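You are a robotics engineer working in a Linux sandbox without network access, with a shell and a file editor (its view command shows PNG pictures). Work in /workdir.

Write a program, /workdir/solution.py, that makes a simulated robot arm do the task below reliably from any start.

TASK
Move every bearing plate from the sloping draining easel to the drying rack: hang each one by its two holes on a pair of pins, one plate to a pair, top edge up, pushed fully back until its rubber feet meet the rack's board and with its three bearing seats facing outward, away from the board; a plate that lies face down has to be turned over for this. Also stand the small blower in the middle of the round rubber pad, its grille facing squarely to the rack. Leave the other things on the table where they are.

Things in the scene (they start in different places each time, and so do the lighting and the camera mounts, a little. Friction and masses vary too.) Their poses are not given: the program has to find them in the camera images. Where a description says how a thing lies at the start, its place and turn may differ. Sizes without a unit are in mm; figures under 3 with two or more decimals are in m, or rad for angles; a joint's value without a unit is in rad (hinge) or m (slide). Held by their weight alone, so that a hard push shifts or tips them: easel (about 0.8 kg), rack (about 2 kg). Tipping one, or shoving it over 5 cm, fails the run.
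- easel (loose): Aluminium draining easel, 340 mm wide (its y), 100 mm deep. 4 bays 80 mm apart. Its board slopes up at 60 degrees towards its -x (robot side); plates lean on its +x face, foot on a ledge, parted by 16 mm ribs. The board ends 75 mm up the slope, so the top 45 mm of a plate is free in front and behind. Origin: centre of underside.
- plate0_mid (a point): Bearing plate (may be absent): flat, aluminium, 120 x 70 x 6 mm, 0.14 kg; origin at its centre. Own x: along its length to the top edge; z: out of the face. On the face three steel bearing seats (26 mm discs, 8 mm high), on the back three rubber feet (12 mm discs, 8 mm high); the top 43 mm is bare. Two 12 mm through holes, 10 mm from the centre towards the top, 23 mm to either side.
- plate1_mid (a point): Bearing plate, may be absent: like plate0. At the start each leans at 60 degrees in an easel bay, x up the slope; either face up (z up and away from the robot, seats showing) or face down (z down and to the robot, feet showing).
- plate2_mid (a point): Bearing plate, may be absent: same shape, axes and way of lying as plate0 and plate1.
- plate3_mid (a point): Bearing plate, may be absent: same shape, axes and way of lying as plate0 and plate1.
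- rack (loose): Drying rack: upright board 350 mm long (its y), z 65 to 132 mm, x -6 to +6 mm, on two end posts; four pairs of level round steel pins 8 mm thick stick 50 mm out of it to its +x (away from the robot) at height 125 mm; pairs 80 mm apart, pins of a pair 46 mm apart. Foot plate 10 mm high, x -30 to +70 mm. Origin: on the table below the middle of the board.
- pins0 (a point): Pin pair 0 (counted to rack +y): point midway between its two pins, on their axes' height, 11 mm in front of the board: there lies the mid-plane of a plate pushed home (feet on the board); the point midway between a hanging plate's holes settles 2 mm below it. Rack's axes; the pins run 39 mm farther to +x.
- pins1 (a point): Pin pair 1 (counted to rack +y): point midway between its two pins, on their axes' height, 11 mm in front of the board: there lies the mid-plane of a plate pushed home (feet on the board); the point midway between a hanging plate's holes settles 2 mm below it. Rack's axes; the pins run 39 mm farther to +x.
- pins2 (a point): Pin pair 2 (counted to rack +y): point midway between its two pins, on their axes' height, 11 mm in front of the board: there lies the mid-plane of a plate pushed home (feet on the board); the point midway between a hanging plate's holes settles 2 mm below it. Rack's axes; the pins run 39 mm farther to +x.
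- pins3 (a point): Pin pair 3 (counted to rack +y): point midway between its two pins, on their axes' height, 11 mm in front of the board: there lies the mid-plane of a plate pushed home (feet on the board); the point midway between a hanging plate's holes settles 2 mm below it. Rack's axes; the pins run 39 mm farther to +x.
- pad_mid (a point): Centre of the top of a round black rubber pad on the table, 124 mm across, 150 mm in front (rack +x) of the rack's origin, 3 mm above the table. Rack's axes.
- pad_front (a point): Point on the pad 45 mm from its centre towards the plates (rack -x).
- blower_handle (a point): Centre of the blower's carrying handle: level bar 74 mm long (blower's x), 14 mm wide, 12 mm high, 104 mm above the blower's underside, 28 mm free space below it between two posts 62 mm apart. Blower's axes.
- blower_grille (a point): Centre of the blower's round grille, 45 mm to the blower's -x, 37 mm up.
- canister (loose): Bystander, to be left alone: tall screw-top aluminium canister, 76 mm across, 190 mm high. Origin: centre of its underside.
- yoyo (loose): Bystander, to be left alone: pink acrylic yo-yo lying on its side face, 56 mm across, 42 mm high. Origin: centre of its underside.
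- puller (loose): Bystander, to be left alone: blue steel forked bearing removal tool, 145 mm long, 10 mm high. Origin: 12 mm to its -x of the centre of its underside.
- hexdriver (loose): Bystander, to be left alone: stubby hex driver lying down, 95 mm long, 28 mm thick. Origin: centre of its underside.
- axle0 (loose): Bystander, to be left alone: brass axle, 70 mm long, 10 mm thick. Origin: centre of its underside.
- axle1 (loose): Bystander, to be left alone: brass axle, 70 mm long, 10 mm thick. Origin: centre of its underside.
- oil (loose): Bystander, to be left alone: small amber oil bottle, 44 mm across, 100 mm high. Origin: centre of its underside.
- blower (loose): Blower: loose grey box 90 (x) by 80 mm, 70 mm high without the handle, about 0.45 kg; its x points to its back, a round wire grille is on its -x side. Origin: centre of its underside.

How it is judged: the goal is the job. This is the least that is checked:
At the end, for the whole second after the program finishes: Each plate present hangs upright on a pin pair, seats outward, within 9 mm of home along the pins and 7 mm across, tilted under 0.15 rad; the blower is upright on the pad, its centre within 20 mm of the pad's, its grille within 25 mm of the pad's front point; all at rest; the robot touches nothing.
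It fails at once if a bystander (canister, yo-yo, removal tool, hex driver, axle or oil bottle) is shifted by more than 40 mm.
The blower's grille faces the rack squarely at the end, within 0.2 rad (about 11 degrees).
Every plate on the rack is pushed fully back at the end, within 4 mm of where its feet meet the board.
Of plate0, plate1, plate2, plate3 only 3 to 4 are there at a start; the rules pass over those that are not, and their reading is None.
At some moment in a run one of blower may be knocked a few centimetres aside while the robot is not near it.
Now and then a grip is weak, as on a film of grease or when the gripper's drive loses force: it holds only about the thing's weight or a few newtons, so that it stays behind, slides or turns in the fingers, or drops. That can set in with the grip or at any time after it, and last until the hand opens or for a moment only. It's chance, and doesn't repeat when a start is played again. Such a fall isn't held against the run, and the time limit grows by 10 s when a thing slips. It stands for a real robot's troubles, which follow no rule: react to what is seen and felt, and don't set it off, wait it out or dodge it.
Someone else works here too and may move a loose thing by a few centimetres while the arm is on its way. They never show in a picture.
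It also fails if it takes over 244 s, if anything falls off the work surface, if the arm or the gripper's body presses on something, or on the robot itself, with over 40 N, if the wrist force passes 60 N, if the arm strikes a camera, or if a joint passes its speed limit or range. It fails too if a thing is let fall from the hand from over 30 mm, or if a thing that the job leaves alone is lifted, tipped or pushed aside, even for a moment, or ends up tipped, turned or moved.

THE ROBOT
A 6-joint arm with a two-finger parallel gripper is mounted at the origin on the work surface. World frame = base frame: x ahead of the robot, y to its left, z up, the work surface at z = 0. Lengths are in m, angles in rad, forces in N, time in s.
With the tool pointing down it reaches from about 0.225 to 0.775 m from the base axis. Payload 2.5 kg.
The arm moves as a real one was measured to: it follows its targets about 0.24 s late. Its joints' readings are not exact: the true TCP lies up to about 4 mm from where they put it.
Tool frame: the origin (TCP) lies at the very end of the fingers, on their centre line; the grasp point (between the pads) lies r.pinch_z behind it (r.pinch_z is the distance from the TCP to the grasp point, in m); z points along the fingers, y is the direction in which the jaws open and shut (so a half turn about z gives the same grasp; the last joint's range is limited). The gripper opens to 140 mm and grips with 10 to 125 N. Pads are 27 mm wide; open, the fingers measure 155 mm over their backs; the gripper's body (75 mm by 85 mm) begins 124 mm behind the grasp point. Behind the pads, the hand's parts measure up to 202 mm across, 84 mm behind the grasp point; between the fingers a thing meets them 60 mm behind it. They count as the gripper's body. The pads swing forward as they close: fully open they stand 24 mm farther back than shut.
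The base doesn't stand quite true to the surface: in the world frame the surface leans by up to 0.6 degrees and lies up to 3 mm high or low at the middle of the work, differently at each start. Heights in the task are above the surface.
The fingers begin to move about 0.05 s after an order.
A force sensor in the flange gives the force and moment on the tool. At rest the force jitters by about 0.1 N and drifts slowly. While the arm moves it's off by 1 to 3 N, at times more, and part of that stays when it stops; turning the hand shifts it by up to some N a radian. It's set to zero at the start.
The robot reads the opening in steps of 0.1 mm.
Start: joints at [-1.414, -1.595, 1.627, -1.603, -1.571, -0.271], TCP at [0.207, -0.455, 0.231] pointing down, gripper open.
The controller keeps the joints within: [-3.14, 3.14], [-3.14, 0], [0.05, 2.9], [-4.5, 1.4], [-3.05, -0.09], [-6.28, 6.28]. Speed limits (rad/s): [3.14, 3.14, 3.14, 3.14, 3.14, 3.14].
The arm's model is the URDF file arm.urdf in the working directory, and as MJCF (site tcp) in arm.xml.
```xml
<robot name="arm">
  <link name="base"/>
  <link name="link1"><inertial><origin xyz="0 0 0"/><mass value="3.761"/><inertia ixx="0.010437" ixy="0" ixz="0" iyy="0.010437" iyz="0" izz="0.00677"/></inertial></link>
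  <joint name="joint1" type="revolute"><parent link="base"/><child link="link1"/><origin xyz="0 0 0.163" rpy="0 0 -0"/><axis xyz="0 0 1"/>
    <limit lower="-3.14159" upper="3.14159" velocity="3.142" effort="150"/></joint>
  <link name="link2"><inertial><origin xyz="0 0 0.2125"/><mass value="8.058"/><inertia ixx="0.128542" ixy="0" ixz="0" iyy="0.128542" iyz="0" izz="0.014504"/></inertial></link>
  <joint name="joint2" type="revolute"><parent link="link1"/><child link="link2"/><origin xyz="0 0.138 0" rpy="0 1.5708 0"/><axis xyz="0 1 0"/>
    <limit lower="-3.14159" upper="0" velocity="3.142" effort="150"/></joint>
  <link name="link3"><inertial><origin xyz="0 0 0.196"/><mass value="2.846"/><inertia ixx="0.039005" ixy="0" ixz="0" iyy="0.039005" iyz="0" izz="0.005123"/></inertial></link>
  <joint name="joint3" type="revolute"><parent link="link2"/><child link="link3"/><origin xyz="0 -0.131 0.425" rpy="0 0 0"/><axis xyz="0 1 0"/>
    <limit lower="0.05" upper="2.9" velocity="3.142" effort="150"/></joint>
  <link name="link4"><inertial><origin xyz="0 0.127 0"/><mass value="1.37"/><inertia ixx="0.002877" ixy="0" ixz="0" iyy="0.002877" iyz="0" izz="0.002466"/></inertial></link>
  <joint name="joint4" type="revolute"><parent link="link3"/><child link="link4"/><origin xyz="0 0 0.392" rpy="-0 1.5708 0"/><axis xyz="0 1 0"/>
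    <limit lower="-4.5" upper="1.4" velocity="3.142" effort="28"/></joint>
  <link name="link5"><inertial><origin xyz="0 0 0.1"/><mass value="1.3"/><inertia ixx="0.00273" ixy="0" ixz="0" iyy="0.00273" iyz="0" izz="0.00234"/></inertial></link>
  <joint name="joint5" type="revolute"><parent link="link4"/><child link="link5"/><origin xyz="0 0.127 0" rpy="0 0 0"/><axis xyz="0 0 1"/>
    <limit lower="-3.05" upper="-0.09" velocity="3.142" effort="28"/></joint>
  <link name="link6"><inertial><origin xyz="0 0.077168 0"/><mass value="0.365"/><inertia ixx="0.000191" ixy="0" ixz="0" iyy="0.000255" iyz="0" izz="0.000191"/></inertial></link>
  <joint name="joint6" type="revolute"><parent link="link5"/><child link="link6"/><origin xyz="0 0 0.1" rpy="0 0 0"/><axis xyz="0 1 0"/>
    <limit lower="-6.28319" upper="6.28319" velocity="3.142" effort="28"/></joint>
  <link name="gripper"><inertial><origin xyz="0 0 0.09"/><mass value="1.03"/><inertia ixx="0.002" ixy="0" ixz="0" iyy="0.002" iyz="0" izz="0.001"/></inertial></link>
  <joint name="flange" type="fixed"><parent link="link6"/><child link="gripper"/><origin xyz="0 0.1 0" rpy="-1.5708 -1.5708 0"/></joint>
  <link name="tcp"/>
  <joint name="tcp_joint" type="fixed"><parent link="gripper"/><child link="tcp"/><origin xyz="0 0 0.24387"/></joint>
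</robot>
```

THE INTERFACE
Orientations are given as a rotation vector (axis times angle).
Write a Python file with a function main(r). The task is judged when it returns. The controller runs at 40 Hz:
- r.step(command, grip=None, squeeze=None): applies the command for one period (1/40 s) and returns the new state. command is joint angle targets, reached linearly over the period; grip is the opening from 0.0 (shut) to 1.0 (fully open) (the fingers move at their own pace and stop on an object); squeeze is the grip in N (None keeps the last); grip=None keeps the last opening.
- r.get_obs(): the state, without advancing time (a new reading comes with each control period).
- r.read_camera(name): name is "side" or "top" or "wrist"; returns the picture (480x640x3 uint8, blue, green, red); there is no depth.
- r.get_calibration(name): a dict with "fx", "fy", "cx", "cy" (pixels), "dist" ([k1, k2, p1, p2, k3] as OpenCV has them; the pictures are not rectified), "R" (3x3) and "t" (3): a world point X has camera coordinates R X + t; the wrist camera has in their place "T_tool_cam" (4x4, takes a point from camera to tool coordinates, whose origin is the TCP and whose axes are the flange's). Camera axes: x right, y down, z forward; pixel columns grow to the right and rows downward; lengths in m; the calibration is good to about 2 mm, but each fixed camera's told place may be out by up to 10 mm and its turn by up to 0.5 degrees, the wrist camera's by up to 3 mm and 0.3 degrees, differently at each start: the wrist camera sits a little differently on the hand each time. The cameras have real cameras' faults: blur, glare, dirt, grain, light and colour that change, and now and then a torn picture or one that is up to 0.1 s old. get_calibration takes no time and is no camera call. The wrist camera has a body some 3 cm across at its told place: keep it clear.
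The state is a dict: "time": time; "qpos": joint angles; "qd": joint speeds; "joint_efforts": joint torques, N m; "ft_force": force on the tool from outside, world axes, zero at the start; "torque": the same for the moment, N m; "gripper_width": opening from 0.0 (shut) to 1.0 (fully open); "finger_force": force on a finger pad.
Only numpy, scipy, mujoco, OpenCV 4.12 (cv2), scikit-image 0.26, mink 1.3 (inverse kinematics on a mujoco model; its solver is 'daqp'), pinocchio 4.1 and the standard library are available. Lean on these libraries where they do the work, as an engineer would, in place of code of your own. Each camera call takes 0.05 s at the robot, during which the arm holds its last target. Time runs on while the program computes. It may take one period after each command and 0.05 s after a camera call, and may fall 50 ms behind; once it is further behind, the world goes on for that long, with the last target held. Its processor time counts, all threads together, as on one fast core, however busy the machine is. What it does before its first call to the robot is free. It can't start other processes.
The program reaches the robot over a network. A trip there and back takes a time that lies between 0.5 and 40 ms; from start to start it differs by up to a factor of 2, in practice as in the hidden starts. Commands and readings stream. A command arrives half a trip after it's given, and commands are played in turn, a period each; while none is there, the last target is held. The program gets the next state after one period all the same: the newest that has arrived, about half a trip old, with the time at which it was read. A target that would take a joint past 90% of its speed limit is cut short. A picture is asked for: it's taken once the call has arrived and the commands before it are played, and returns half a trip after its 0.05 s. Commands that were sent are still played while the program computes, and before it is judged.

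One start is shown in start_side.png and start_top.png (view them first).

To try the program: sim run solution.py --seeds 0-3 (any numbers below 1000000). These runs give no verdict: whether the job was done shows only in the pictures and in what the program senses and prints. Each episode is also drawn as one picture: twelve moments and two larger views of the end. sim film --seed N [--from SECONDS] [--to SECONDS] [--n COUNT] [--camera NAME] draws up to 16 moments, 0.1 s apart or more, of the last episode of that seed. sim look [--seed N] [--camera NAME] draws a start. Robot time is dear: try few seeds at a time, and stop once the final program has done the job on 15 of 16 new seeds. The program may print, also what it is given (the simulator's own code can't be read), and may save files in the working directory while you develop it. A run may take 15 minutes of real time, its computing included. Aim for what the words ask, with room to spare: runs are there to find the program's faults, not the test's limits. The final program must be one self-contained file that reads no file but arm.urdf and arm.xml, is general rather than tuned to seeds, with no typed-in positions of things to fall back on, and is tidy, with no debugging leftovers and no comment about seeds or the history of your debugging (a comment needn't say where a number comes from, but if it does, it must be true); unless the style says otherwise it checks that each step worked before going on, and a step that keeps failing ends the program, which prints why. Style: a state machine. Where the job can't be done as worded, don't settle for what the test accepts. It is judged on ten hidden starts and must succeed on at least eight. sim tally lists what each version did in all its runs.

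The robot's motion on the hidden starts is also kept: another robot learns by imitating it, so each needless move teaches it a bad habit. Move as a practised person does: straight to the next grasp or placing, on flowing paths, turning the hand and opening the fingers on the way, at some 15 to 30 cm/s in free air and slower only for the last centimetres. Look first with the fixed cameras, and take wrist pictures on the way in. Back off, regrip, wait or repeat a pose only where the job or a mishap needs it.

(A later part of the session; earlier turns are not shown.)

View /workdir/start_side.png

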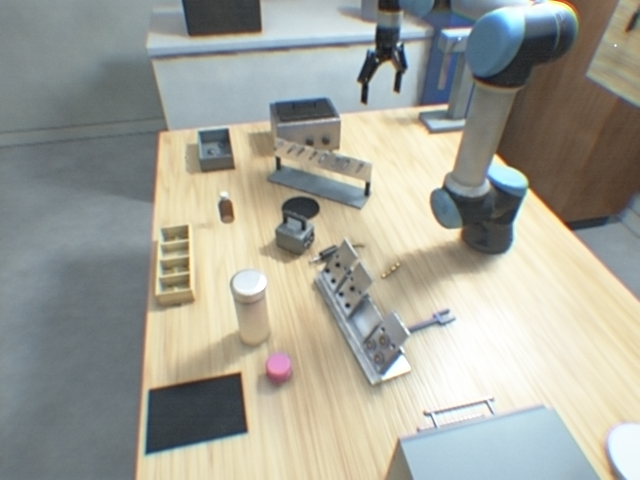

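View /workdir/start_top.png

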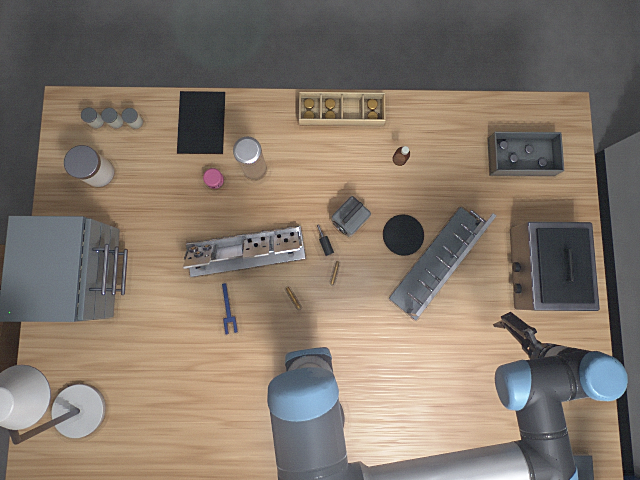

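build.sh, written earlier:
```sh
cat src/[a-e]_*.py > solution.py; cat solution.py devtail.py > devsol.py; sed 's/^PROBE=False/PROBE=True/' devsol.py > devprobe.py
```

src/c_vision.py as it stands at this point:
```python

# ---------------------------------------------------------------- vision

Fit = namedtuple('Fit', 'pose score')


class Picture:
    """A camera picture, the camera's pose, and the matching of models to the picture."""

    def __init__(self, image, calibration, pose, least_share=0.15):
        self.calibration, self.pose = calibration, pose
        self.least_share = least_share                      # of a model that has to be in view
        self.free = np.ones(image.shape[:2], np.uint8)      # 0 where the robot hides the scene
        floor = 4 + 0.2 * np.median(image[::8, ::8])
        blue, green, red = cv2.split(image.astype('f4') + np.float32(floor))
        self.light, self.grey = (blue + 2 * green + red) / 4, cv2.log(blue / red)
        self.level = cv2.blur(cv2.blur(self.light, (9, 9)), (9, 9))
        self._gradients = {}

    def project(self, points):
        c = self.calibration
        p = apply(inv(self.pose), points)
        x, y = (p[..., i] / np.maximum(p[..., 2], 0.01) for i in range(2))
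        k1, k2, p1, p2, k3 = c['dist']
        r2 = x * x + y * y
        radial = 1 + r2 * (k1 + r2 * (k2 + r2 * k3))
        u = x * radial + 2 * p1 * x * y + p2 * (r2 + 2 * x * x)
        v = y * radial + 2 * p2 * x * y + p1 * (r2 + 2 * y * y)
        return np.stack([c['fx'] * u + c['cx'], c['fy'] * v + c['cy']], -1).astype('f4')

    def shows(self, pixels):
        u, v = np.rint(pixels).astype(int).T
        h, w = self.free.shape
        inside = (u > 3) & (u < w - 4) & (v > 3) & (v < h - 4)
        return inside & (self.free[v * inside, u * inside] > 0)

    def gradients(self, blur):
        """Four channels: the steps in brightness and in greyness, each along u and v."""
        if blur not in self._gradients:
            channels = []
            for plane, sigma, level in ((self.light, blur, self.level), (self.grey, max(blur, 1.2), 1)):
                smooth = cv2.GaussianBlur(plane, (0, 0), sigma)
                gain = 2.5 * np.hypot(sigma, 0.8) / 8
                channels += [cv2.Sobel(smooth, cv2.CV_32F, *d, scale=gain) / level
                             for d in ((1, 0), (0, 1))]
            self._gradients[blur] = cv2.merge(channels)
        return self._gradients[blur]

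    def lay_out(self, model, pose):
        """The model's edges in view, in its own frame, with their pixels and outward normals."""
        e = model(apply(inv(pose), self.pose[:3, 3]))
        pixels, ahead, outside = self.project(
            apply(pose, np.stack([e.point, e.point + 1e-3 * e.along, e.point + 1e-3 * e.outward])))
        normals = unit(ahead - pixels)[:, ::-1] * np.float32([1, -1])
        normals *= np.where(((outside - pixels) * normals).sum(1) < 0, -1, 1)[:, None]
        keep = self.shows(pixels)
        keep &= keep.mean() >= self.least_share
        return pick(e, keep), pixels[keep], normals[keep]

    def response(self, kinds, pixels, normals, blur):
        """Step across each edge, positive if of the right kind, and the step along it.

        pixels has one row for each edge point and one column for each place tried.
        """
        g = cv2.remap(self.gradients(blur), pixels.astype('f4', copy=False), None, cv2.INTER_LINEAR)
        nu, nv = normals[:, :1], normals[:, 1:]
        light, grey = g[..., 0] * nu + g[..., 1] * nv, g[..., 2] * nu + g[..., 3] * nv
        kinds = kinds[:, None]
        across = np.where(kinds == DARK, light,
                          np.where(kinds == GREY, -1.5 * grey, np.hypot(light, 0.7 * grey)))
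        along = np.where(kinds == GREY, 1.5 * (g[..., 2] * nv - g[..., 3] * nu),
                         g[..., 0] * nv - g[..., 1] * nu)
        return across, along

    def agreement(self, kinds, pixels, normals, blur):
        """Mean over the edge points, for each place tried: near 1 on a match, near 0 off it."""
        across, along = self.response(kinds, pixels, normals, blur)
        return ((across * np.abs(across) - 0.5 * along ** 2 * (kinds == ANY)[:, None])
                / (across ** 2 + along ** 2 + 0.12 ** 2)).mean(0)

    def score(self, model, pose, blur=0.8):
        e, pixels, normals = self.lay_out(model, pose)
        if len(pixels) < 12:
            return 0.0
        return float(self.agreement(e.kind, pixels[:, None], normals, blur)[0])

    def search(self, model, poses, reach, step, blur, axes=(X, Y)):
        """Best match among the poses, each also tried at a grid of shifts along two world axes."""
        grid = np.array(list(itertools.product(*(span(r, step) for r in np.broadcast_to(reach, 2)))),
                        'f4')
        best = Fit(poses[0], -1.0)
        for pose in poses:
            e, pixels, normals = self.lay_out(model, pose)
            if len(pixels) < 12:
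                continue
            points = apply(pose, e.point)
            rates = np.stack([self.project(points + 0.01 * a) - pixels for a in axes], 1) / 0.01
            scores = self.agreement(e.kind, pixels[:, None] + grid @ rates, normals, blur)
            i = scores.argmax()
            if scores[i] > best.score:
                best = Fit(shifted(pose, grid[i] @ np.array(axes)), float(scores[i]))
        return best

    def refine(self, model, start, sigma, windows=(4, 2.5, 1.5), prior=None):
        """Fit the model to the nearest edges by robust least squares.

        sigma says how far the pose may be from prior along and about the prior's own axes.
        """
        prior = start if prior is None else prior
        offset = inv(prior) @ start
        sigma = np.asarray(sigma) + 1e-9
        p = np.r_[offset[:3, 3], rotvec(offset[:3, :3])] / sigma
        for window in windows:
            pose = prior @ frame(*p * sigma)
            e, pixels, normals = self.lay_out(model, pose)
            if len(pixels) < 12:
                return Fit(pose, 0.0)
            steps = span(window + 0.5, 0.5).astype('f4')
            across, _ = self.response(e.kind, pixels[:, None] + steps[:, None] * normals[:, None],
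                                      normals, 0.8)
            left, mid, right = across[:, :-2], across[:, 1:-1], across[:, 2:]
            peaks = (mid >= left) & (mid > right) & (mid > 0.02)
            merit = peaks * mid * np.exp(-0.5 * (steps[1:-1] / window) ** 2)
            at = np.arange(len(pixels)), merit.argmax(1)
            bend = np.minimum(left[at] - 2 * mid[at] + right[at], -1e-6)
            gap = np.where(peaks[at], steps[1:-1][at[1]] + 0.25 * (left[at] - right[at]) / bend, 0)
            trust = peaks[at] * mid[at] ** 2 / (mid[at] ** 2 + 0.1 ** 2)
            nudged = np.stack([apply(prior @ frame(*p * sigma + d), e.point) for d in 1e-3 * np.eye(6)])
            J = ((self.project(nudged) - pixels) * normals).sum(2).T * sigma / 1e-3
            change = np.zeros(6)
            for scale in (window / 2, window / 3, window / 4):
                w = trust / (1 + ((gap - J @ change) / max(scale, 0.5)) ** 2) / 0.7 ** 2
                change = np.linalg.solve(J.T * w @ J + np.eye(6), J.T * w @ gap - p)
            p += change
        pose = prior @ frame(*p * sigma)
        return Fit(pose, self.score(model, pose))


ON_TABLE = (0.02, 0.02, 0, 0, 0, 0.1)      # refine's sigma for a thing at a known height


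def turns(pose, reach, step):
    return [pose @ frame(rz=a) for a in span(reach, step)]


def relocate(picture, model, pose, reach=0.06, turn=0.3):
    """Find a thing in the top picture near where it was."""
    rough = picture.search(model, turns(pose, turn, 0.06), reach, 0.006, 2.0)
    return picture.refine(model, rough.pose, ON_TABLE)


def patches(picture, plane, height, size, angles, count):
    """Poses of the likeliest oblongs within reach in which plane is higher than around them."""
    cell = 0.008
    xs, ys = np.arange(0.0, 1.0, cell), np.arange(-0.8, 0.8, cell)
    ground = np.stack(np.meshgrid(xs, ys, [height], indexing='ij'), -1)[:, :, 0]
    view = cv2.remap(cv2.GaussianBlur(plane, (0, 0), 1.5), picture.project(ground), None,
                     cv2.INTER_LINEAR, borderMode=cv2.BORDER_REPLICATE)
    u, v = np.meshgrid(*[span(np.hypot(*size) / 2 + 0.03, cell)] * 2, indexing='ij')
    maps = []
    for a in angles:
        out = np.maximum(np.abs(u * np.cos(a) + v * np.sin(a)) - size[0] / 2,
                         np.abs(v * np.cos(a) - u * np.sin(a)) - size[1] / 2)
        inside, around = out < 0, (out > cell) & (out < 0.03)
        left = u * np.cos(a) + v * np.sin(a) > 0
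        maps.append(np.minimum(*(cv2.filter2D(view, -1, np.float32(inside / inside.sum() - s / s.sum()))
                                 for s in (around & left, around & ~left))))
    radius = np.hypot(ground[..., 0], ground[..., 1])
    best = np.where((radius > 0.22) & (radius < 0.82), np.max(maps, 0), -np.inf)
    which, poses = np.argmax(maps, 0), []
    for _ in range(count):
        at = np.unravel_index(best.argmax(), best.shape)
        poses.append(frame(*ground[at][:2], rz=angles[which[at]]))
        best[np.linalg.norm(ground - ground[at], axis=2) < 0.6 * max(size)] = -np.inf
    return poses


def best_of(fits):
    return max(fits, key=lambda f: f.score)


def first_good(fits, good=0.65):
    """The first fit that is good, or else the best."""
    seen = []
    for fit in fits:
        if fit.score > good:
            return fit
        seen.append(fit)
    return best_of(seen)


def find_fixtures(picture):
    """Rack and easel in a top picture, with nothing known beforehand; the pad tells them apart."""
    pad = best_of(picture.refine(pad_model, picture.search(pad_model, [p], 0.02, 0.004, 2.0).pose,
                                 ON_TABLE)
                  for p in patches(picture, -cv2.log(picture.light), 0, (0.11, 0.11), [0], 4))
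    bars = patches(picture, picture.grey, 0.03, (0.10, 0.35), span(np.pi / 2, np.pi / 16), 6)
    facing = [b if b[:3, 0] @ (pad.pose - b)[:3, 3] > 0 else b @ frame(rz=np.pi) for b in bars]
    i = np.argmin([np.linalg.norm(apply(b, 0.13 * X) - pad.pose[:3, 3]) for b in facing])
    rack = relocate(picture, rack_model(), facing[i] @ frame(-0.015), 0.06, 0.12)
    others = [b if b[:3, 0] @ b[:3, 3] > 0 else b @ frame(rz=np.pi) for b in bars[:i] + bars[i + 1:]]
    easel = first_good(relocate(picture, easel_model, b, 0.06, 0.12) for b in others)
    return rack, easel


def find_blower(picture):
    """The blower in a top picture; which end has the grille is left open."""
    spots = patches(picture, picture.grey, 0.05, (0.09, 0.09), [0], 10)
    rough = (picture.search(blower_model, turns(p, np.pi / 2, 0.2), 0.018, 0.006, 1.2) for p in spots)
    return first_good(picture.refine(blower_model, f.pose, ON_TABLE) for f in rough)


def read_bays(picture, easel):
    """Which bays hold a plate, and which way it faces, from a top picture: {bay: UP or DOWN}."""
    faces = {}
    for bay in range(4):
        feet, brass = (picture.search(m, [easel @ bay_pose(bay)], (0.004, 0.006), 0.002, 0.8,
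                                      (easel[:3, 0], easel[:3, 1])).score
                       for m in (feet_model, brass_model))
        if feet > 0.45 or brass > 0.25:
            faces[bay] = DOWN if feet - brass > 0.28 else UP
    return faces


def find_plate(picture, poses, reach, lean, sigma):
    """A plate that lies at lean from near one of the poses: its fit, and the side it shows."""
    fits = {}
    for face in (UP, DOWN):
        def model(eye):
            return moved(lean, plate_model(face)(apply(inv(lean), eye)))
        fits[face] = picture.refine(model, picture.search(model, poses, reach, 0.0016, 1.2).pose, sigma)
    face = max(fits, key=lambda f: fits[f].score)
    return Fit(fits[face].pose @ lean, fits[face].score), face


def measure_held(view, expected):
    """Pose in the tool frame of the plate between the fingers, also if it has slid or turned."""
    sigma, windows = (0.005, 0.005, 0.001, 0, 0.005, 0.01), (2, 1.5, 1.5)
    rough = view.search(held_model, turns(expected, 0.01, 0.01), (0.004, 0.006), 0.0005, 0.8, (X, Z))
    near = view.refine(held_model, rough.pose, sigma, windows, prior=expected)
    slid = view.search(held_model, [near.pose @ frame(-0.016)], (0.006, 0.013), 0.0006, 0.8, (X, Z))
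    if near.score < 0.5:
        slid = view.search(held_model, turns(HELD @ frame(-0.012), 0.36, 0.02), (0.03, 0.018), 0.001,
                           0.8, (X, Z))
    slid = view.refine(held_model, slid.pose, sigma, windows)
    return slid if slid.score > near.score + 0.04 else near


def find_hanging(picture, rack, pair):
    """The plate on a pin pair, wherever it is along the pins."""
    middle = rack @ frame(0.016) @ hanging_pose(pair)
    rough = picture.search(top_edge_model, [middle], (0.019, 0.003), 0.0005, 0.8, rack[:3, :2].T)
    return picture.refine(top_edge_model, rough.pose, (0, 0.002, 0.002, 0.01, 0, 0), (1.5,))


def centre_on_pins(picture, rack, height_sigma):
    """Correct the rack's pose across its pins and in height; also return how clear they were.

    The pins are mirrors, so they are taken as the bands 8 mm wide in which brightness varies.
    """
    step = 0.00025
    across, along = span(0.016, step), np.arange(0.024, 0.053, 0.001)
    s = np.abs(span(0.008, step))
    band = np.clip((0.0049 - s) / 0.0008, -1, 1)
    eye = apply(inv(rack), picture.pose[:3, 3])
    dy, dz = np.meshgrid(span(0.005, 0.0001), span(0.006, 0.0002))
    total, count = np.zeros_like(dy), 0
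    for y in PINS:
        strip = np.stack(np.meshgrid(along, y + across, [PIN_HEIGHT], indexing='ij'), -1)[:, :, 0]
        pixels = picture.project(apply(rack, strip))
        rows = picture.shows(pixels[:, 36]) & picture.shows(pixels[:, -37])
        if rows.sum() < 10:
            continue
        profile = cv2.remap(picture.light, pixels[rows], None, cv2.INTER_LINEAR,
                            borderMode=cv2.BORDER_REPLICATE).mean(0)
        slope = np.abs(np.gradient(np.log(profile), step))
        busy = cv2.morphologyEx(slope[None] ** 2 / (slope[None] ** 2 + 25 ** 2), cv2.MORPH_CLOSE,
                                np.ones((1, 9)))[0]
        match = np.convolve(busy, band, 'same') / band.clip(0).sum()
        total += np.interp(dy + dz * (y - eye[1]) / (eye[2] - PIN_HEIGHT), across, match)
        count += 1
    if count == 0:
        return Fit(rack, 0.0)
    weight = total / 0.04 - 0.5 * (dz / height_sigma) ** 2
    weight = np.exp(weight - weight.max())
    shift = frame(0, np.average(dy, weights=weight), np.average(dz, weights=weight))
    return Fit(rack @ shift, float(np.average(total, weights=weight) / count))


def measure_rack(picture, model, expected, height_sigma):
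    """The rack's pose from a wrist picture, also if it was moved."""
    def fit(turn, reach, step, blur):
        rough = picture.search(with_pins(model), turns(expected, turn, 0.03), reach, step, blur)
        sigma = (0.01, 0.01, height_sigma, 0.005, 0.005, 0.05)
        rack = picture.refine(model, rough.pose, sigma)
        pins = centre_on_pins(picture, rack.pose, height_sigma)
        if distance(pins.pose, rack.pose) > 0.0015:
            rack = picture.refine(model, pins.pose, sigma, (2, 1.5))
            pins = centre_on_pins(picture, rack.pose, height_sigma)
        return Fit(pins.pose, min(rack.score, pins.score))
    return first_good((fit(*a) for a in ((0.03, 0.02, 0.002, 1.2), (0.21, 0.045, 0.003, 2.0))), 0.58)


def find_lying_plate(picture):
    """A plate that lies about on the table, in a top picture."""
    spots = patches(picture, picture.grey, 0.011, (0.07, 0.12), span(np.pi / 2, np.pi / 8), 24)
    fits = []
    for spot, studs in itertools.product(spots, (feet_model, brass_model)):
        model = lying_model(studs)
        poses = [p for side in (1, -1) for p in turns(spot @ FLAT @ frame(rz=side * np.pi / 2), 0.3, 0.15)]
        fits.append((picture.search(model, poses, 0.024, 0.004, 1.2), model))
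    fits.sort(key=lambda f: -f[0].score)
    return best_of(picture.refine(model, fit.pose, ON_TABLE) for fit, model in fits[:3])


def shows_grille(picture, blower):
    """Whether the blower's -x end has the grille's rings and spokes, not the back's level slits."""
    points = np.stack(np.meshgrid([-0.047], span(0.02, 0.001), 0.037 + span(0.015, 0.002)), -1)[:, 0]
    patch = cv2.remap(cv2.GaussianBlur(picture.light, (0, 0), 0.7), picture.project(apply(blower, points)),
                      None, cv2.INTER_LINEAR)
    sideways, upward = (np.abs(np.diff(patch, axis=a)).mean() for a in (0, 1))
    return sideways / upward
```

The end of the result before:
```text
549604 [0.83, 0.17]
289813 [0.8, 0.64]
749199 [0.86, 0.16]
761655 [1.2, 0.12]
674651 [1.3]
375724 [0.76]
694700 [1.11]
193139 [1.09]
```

```bash
cd /workdir; sed -i 's|    return sideways / upward|    return sideways > 0.45 * upward|' src/c_vision.py; sh build.sh; sim run devprobe.py --seeds 8,10-16 > out.txt 2>&1; grep -E "^seed.*ran|peaks|TRUTH|trying|GIVE|Done|key|Error|find_plate|held" out.txt
```

```text
seed 8: ran (86.15 s, 0.68 s of it while the program computed)
  peaks (forces smoothed over 0.04 s; joint_speed as a share of its limit): {'wrist_N': 15.47, 'joint_speed': 0.68}; upsets: ['rack was moved 16 mm at 9.6 s', 'blower knocked at 23.8 s']
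          find_plate 0.74 face -1 d=[-1.3  8.1 -0.  -0.8]
          measure_held 0.84 [-2.7  0.3  0.1 -0.6]
    10.4 s: plate not yet at the board; trying again
          TRUTH centre y,z [0.  1.7] range 0.0 4.331870638645582
          find_plate 0.64 face 1 d=[-3.2 -3.7 -0.   0.7]
          measure_held 0.82 [-2.5  0.  -0.1  0.3]
    24.9 s: plate missed the pins; trying again
          measure_held 0.73 [-2.6 -0.   0.   0.3]
    26.7 s: plate missed the pins; trying again
          measure_held 0.74 [-2.8 -0.1  0.1  0.2]
          TRUTH centre y,z [0.   2.79] range 0.0 4.319321748441546
          find_plate 0.75 face -1 d=[ 1.2  4.9 -0.   0.4]
          measure_held 0.67 [-3.8  2.3 -0.1 -0. ]
    43.0 s: plate missed the pins; trying again
          measure_held 0.64 [-4.   2.3  0.  -0.1]
    44.8 s: plate missed the pins; trying again
          measure_held 0.75 [-8.6  0.6  0.1 -1.5]
          TRUTH centre y,z [0.   1.83] range 0.0 4.34038421828728
          find_plate 0.61 face 1 d=[-1.9 -5.5 -0.   0.2]
    57.5 s: plate slipped from the fingers; trying again
          find_plate 0.66 face 1 d=[ 0.7  0.   0.  -0.2]
          measure_held 0.76 [-3.  -0.4 -0.1 -0.1]
    66.3 s: plate missed the pins; trying again
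          measure_held 0.74 [-3.1 -0.3 -0.  -0.2]
    68.1 s: plate missed the pins; trying again
          measure_held 0.75 [-3.  -0.3  0.1 -0.2]
          TRUTH centre y,z [0.   2.43] range 0.0 4.321038993530479
    Done: 4 plates hung, blower on its pad.
    key 749199
seed 10: ran (78.71 s, 0.79 s of it while the program computed)
  peaks (forces smoothed over 0.04 s; joint_speed as a share of its limit): {'wrist_N': 25.55, 'joint_speed': 0.68}; upsets: ['blower knocked at 47.9 s']
          find_plate 0.71 face 1 d=[ 0.4  0.9 -0.   0.7]
          measure_held 0.83 [-1.  -0.5  0.1  0.1]
          TRUTH centre y,z [0.   0.82] range 0.0 4.32764719674919
          find_plate 0.74 face -1 d=[ 0.1  0.6 -0.  -0.4]
          measure_held 0.84 [-1.4 -0.5  0.1 -1. ]
          TRUTH centre y,z [ 0.   -0.17] range 0.0 4.180971972603087
          find_plate 0.76 face -1 d=[-0.7  0.2 -0.   0.5]
          measure_held 0.74 [ 0.6 -0.2  0.3 -0.2]
          TRUTH centre y,z [0.   0.95] range 0.0 4.336509708037006
          find_plate 0.71 face 1 d=[-0.3 -1.5 -0.   0.1]
    54.0 s: plate slipped from the fingers; trying again
          find_plate 0.59 face 1 d=[-0.3 -0.   0.   1. ]
          measure_held 0.74 [ 1.1 -0.4  0.6 -0.3]
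          TRUTH centre y,z [0.   0.09] range 0.0 0.3417610338561361
    Done: 4 plates hung, blower on its pad.
    key 695678
seed 11: ran (73.03 s, 0.67 s of it while the program computed)
  peaks (forces smoothed over 0.04 s; joint_speed as a share of its limit): {'wrist_N': 14.4, 'joint_speed': 0.69}; upsets: ['blower knocked at 26.2 s']
          find_plate 0.58 face 1 d=[10.4 -0.4 -0.  -0.4]
          measure_held 0.81 [-6.  -0.8 -0.5 -0.3]
          TRUTH centre y,z [0.  1.4] range 0.0 3.962687099543838
          find_plate 0.60 face 1 d=[ 0.1 -2.2 -0.  -0.3]
          measure_held 0.83 [-6.2 -0.6 -0.4 -0. ]
          TRUTH centre y,z [0.   1.49] range 0.0 4.010495597521952
          find_plate 0.73 face -1 d=[ 2.2  4.7 -0.   0.1]
          measure_held 0.56 [-6.5 -1.1  0.4 -0.5]
          TRUTH centre y,z [ 0.   -0.26] range 0.0 4.139010034377111
          find_plate 0.73 face -1 d=[-0.1 -1.6 -0.   0.3]
          measure_held 0.67 [-6.2 -1.3  0.3 -0.2]
          TRUTH centre y,z [0.   0.89] range 0.0 2.080875959489692
    Done: 4 plates hung, blower on its pad.
    key 593808
seed 12: ran (63.98 s, 0.44 s of it while the program computed)
  peaks (forces smoothed over 0.04 s; joint_speed as a share of its limit): {'wrist_N': 9.43, 'joint_speed': 0.69}; upsets: ['blower knocked at 9.8 s']
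          find_plate 0.71 face 1 d=[-4.8 -2.5 -0.   0.4]
          measure_held 0.82 [-1.4 -0.5 -0.1 -0. ]
          TRUTH centre y,z [0.   1.74] range 0.0 4.292493562940786
          find_plate 0.75 face -1 d=[ 0.2  3.2 -0.  -0.7]
          measure_held 0.87 [-1.6 -0.1  0.4 -0. ]
    25.7 s: plate missed the pins; trying again
          measure_held 0.80 [-1.7 -0.1  0.5 -0. ]
    27.4 s: plate missed the pins; trying again
          measure_held 0.79 [-1.6 -0.1  0.4 -0. ]
          TRUTH centre y,z [0.  3.4] range 0.0 4.325957430874105
          find_plate 0.76 face -1 d=[-0.7  0.9 -0.  -0. ]
          measure_held 0.76 [-2.7 -1.2  0.4 -0. ]
    45.4 s: plate missed the pins; trying again
          measure_held 0.75 [-2.1 -1.   0.7 -0. ]
    47.1 s: plate missed the pins; trying again
          measure_held 0.72 [-2.2 -1.1  0.8 -0. ]
          TRUTH centre y,z [0.   1.48] range 0.0 4.342981539699975
    Done: 3 plates hung, blower on its pad.
    key 333298
seed 13: ran (73.48 s, 0.84 s of it while the program computed)
  peaks (forces smoothed over 0.04 s; joint_speed as a share of its limit): {'wrist_N': 19.66, 'joint_speed': 0.67}; upsets: ['rack was moved 32 mm at 8.1 s', 'blower knocked at 49.4 s']
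          find_plate 0.77 face -1 d=[-12.    1.6  -0.    0.1]
          measure_held 0.82 [-3.  -1.4  0.5 -0.4]
          TRUTH centre y,z [ 0.   -0.48] range 0.0 4.303408898586852
          find_plate 0.70 face 1 d=[-1.1 -7.4 -0.  -0.2]
          measure_held 0.83 [-2.3 -0.3  0.3  0.2]
          TRUTH centre y,z [0.   0.68] range 0.0 4.3313427943996725
          find_plate 0.74 face -1 d=[ 1.1  2.3 -0.   0.2]
          measure_held 0.80 [-3.4 -2.   0.4 -0.9]
          TRUTH centre y,z [ 0.   -1.53] range 0.0 4.169438715265566
          find_plate 0.71 face 1 d=[-1.7 -0.7 -0.   0.7]
          measure_held 0.77 [-1.  -0.9  0.2 -0.2]
          TRUTH centre y,z [0.   0.82] range 0.0 4.298595337024078
    Done: 4 plates hung, blower on its pad.
    key 771863
seed 14: ran (81.83 s, 0.78 s of it while the program computed)
  peaks (forces smoothed over 0.04 s; joint_speed as a share of its limit): {'wrist_N': 7.51, 'joint_speed': 0.74}; upsets: ['blower knocked at 18.7 s']
          find_plate 0.69 face 1 d=[-0.9 -7.1 -0.  -1.4]
          measure_held 0.88 [-1.9 -0.2  0.2  0.5]
    10.6 s: plate missed the pins; trying again
          measure_held 0.87 [-1.8 -0.2  0.1  0.5]
    12.3 s: plate missed the pins; trying again
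          measure_held 0.86 [-1.9 -0.2  0.1  0.5]
          TRUTH centre y,z [0.   3.18] range 0.0 3.939301900786729
          find_plate 0.66 face 1 d=[-1.2  0.1  0.   0.9]
          measure_held 0.82 [-2.3 -0.9  0.2  0. ]
    28.7 s: plate missed the pins; trying again
          measure_held 0.81 [-2.4 -0.9  0.2  0. ]
    30.4 s: plate missed the pins; trying again
          measure_held 0.80 [-2.4 -1.   0.1  0. ]
          TRUTH centre y,z [0.   2.81] range 0.0 3.9950397462874543
          find_plate 0.69 face -1 d=[ 0.4  3.8 -0.  -0.6]
          measure_held 0.83 [-2.9 -0.9  0.5  0.1]
          TRUTH centre y,z [0.   0.27] range 0.0 0.24921670484001623
          find_plate 0.71 face -1 d=[-0.7  1.3 -0.  -0.4]
          measure_held 0.82 [-3.1 -0.8  0.7 -0.1]
    62.8 s: plate missed the pins; trying again
          measure_held 0.84 [-4.3 -1.1  0.5 -0.1]
    64.5 s: plate missed the pins; trying again
          measure_held 0.82 [-4.1 -1.   0.7 -0.1]
          TRUTH centre y,z [0.   2.77] range 0.0 3.9478346076467496
    Done: 4 plates hung, blower on its pad.
    key 403216
seed 15: ran (74.63 s, 0.81 s of it while the program computed)
  peaks (forces smoothed over 0.04 s; joint_speed as a share of its limit): {'wrist_N': 15.04, 'joint_speed': 0.64}; upsets: ['blower knocked at 27.5 s']
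          find_plate 0.66 face 1 d=[-0.4 -2.5 -0.   0.2]
          measure_held 0.78 [-5.4 -0.4 -0.1  0.8]
          TRUTH centre y,z [0.   1.57] range 0.0 4.102401051665094
          find_plate 0.78 face -1 d=[ 1.   2.3 -0.  -0.1]
          measure_held 0.80 [-4.7 -0.6  0.5 -0.1]
          TRUTH centre y,z [0.  0.7] range 0.0 4.118935888074423
          find_plate 0.66 face 1 d=[-0.8 -6.4  0.   0.1]
          measure_held 0.79 [-4.1  0.   0.1  1. ]
          TRUTH centre y,z [0.   0.72] range 0.0 4.328006086517913
          find_plate 0.71 face -1 d=[ 0.7  5.6  0.  -0.2]
          measure_held 0.84 [-2.5  0.1  0.3 -0.3]
    55.6 s: plate missed the pins; trying again
          measure_held 0.85 [-2.8  0.   0.2 -0.3]
    57.3 s: plate missed the pins; trying again
          measure_held 0.85 [-2.6  0.   0.3 -0.3]
          TRUTH centre y,z [0.   3.73] range 0.0 4.218802972167368
    Done: 4 plates hung, blower on its pad.
    key 495336
seed 16: ran (75.33 s, 0.93 s of it while the program computed)
  peaks (forces smoothed over 0.04 s; joint_speed as a share of its limit): {'wrist_N': 17.42, 'joint_speed': 0.72}; upsets: ['rack was moved 20 mm at 8.1 s']
          find_plate 0.73 face -1 d=[ 7.9 13.4 -0.  -0.2]
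          measure_held 0.75 [-0.3  0.1  0.1  0. ]
          TRUTH centre y,z [0.   0.92] range 0.0 4.161241860761819
          find_plate 0.69 face 1 d=[-1.4 -2.5 -0.   0.4]
          measure_held 0.80 [-2.7 -0.3  0.1  0. ]
          TRUTH centre y,z [0.   0.23] range 0.0 4.335472424803324
          find_plate 0.74 face -1 d=[ 0.7 -1.  -0.   0.1]
          measure_held 0.84 [-1.8 -0.7  0.2 -0. ]
          TRUTH centre y,z [0.  1.3] range 0.0 4.253283625729659
          find_plate 0.69 face 1 d=[-1.2 -1.6 -0.   0.2]
          measure_held 0.85 [-1.5 -0.1 -0.  -0.2]
    57.4 s: plate missed the pins; trying again
          measure_held 0.81 [-1.8 -0.2 -0.2 -0.2]
    59.1 s: plate missed the pins; trying again
          measure_held 0.83 [-1.6 -0.2 -0.  -0.2]
          TRUTH centre y,z [0.   2.68] range 0.0 2.274257153644071
    Done: 4 plates hung, blower on its pad.
    key 712452
```

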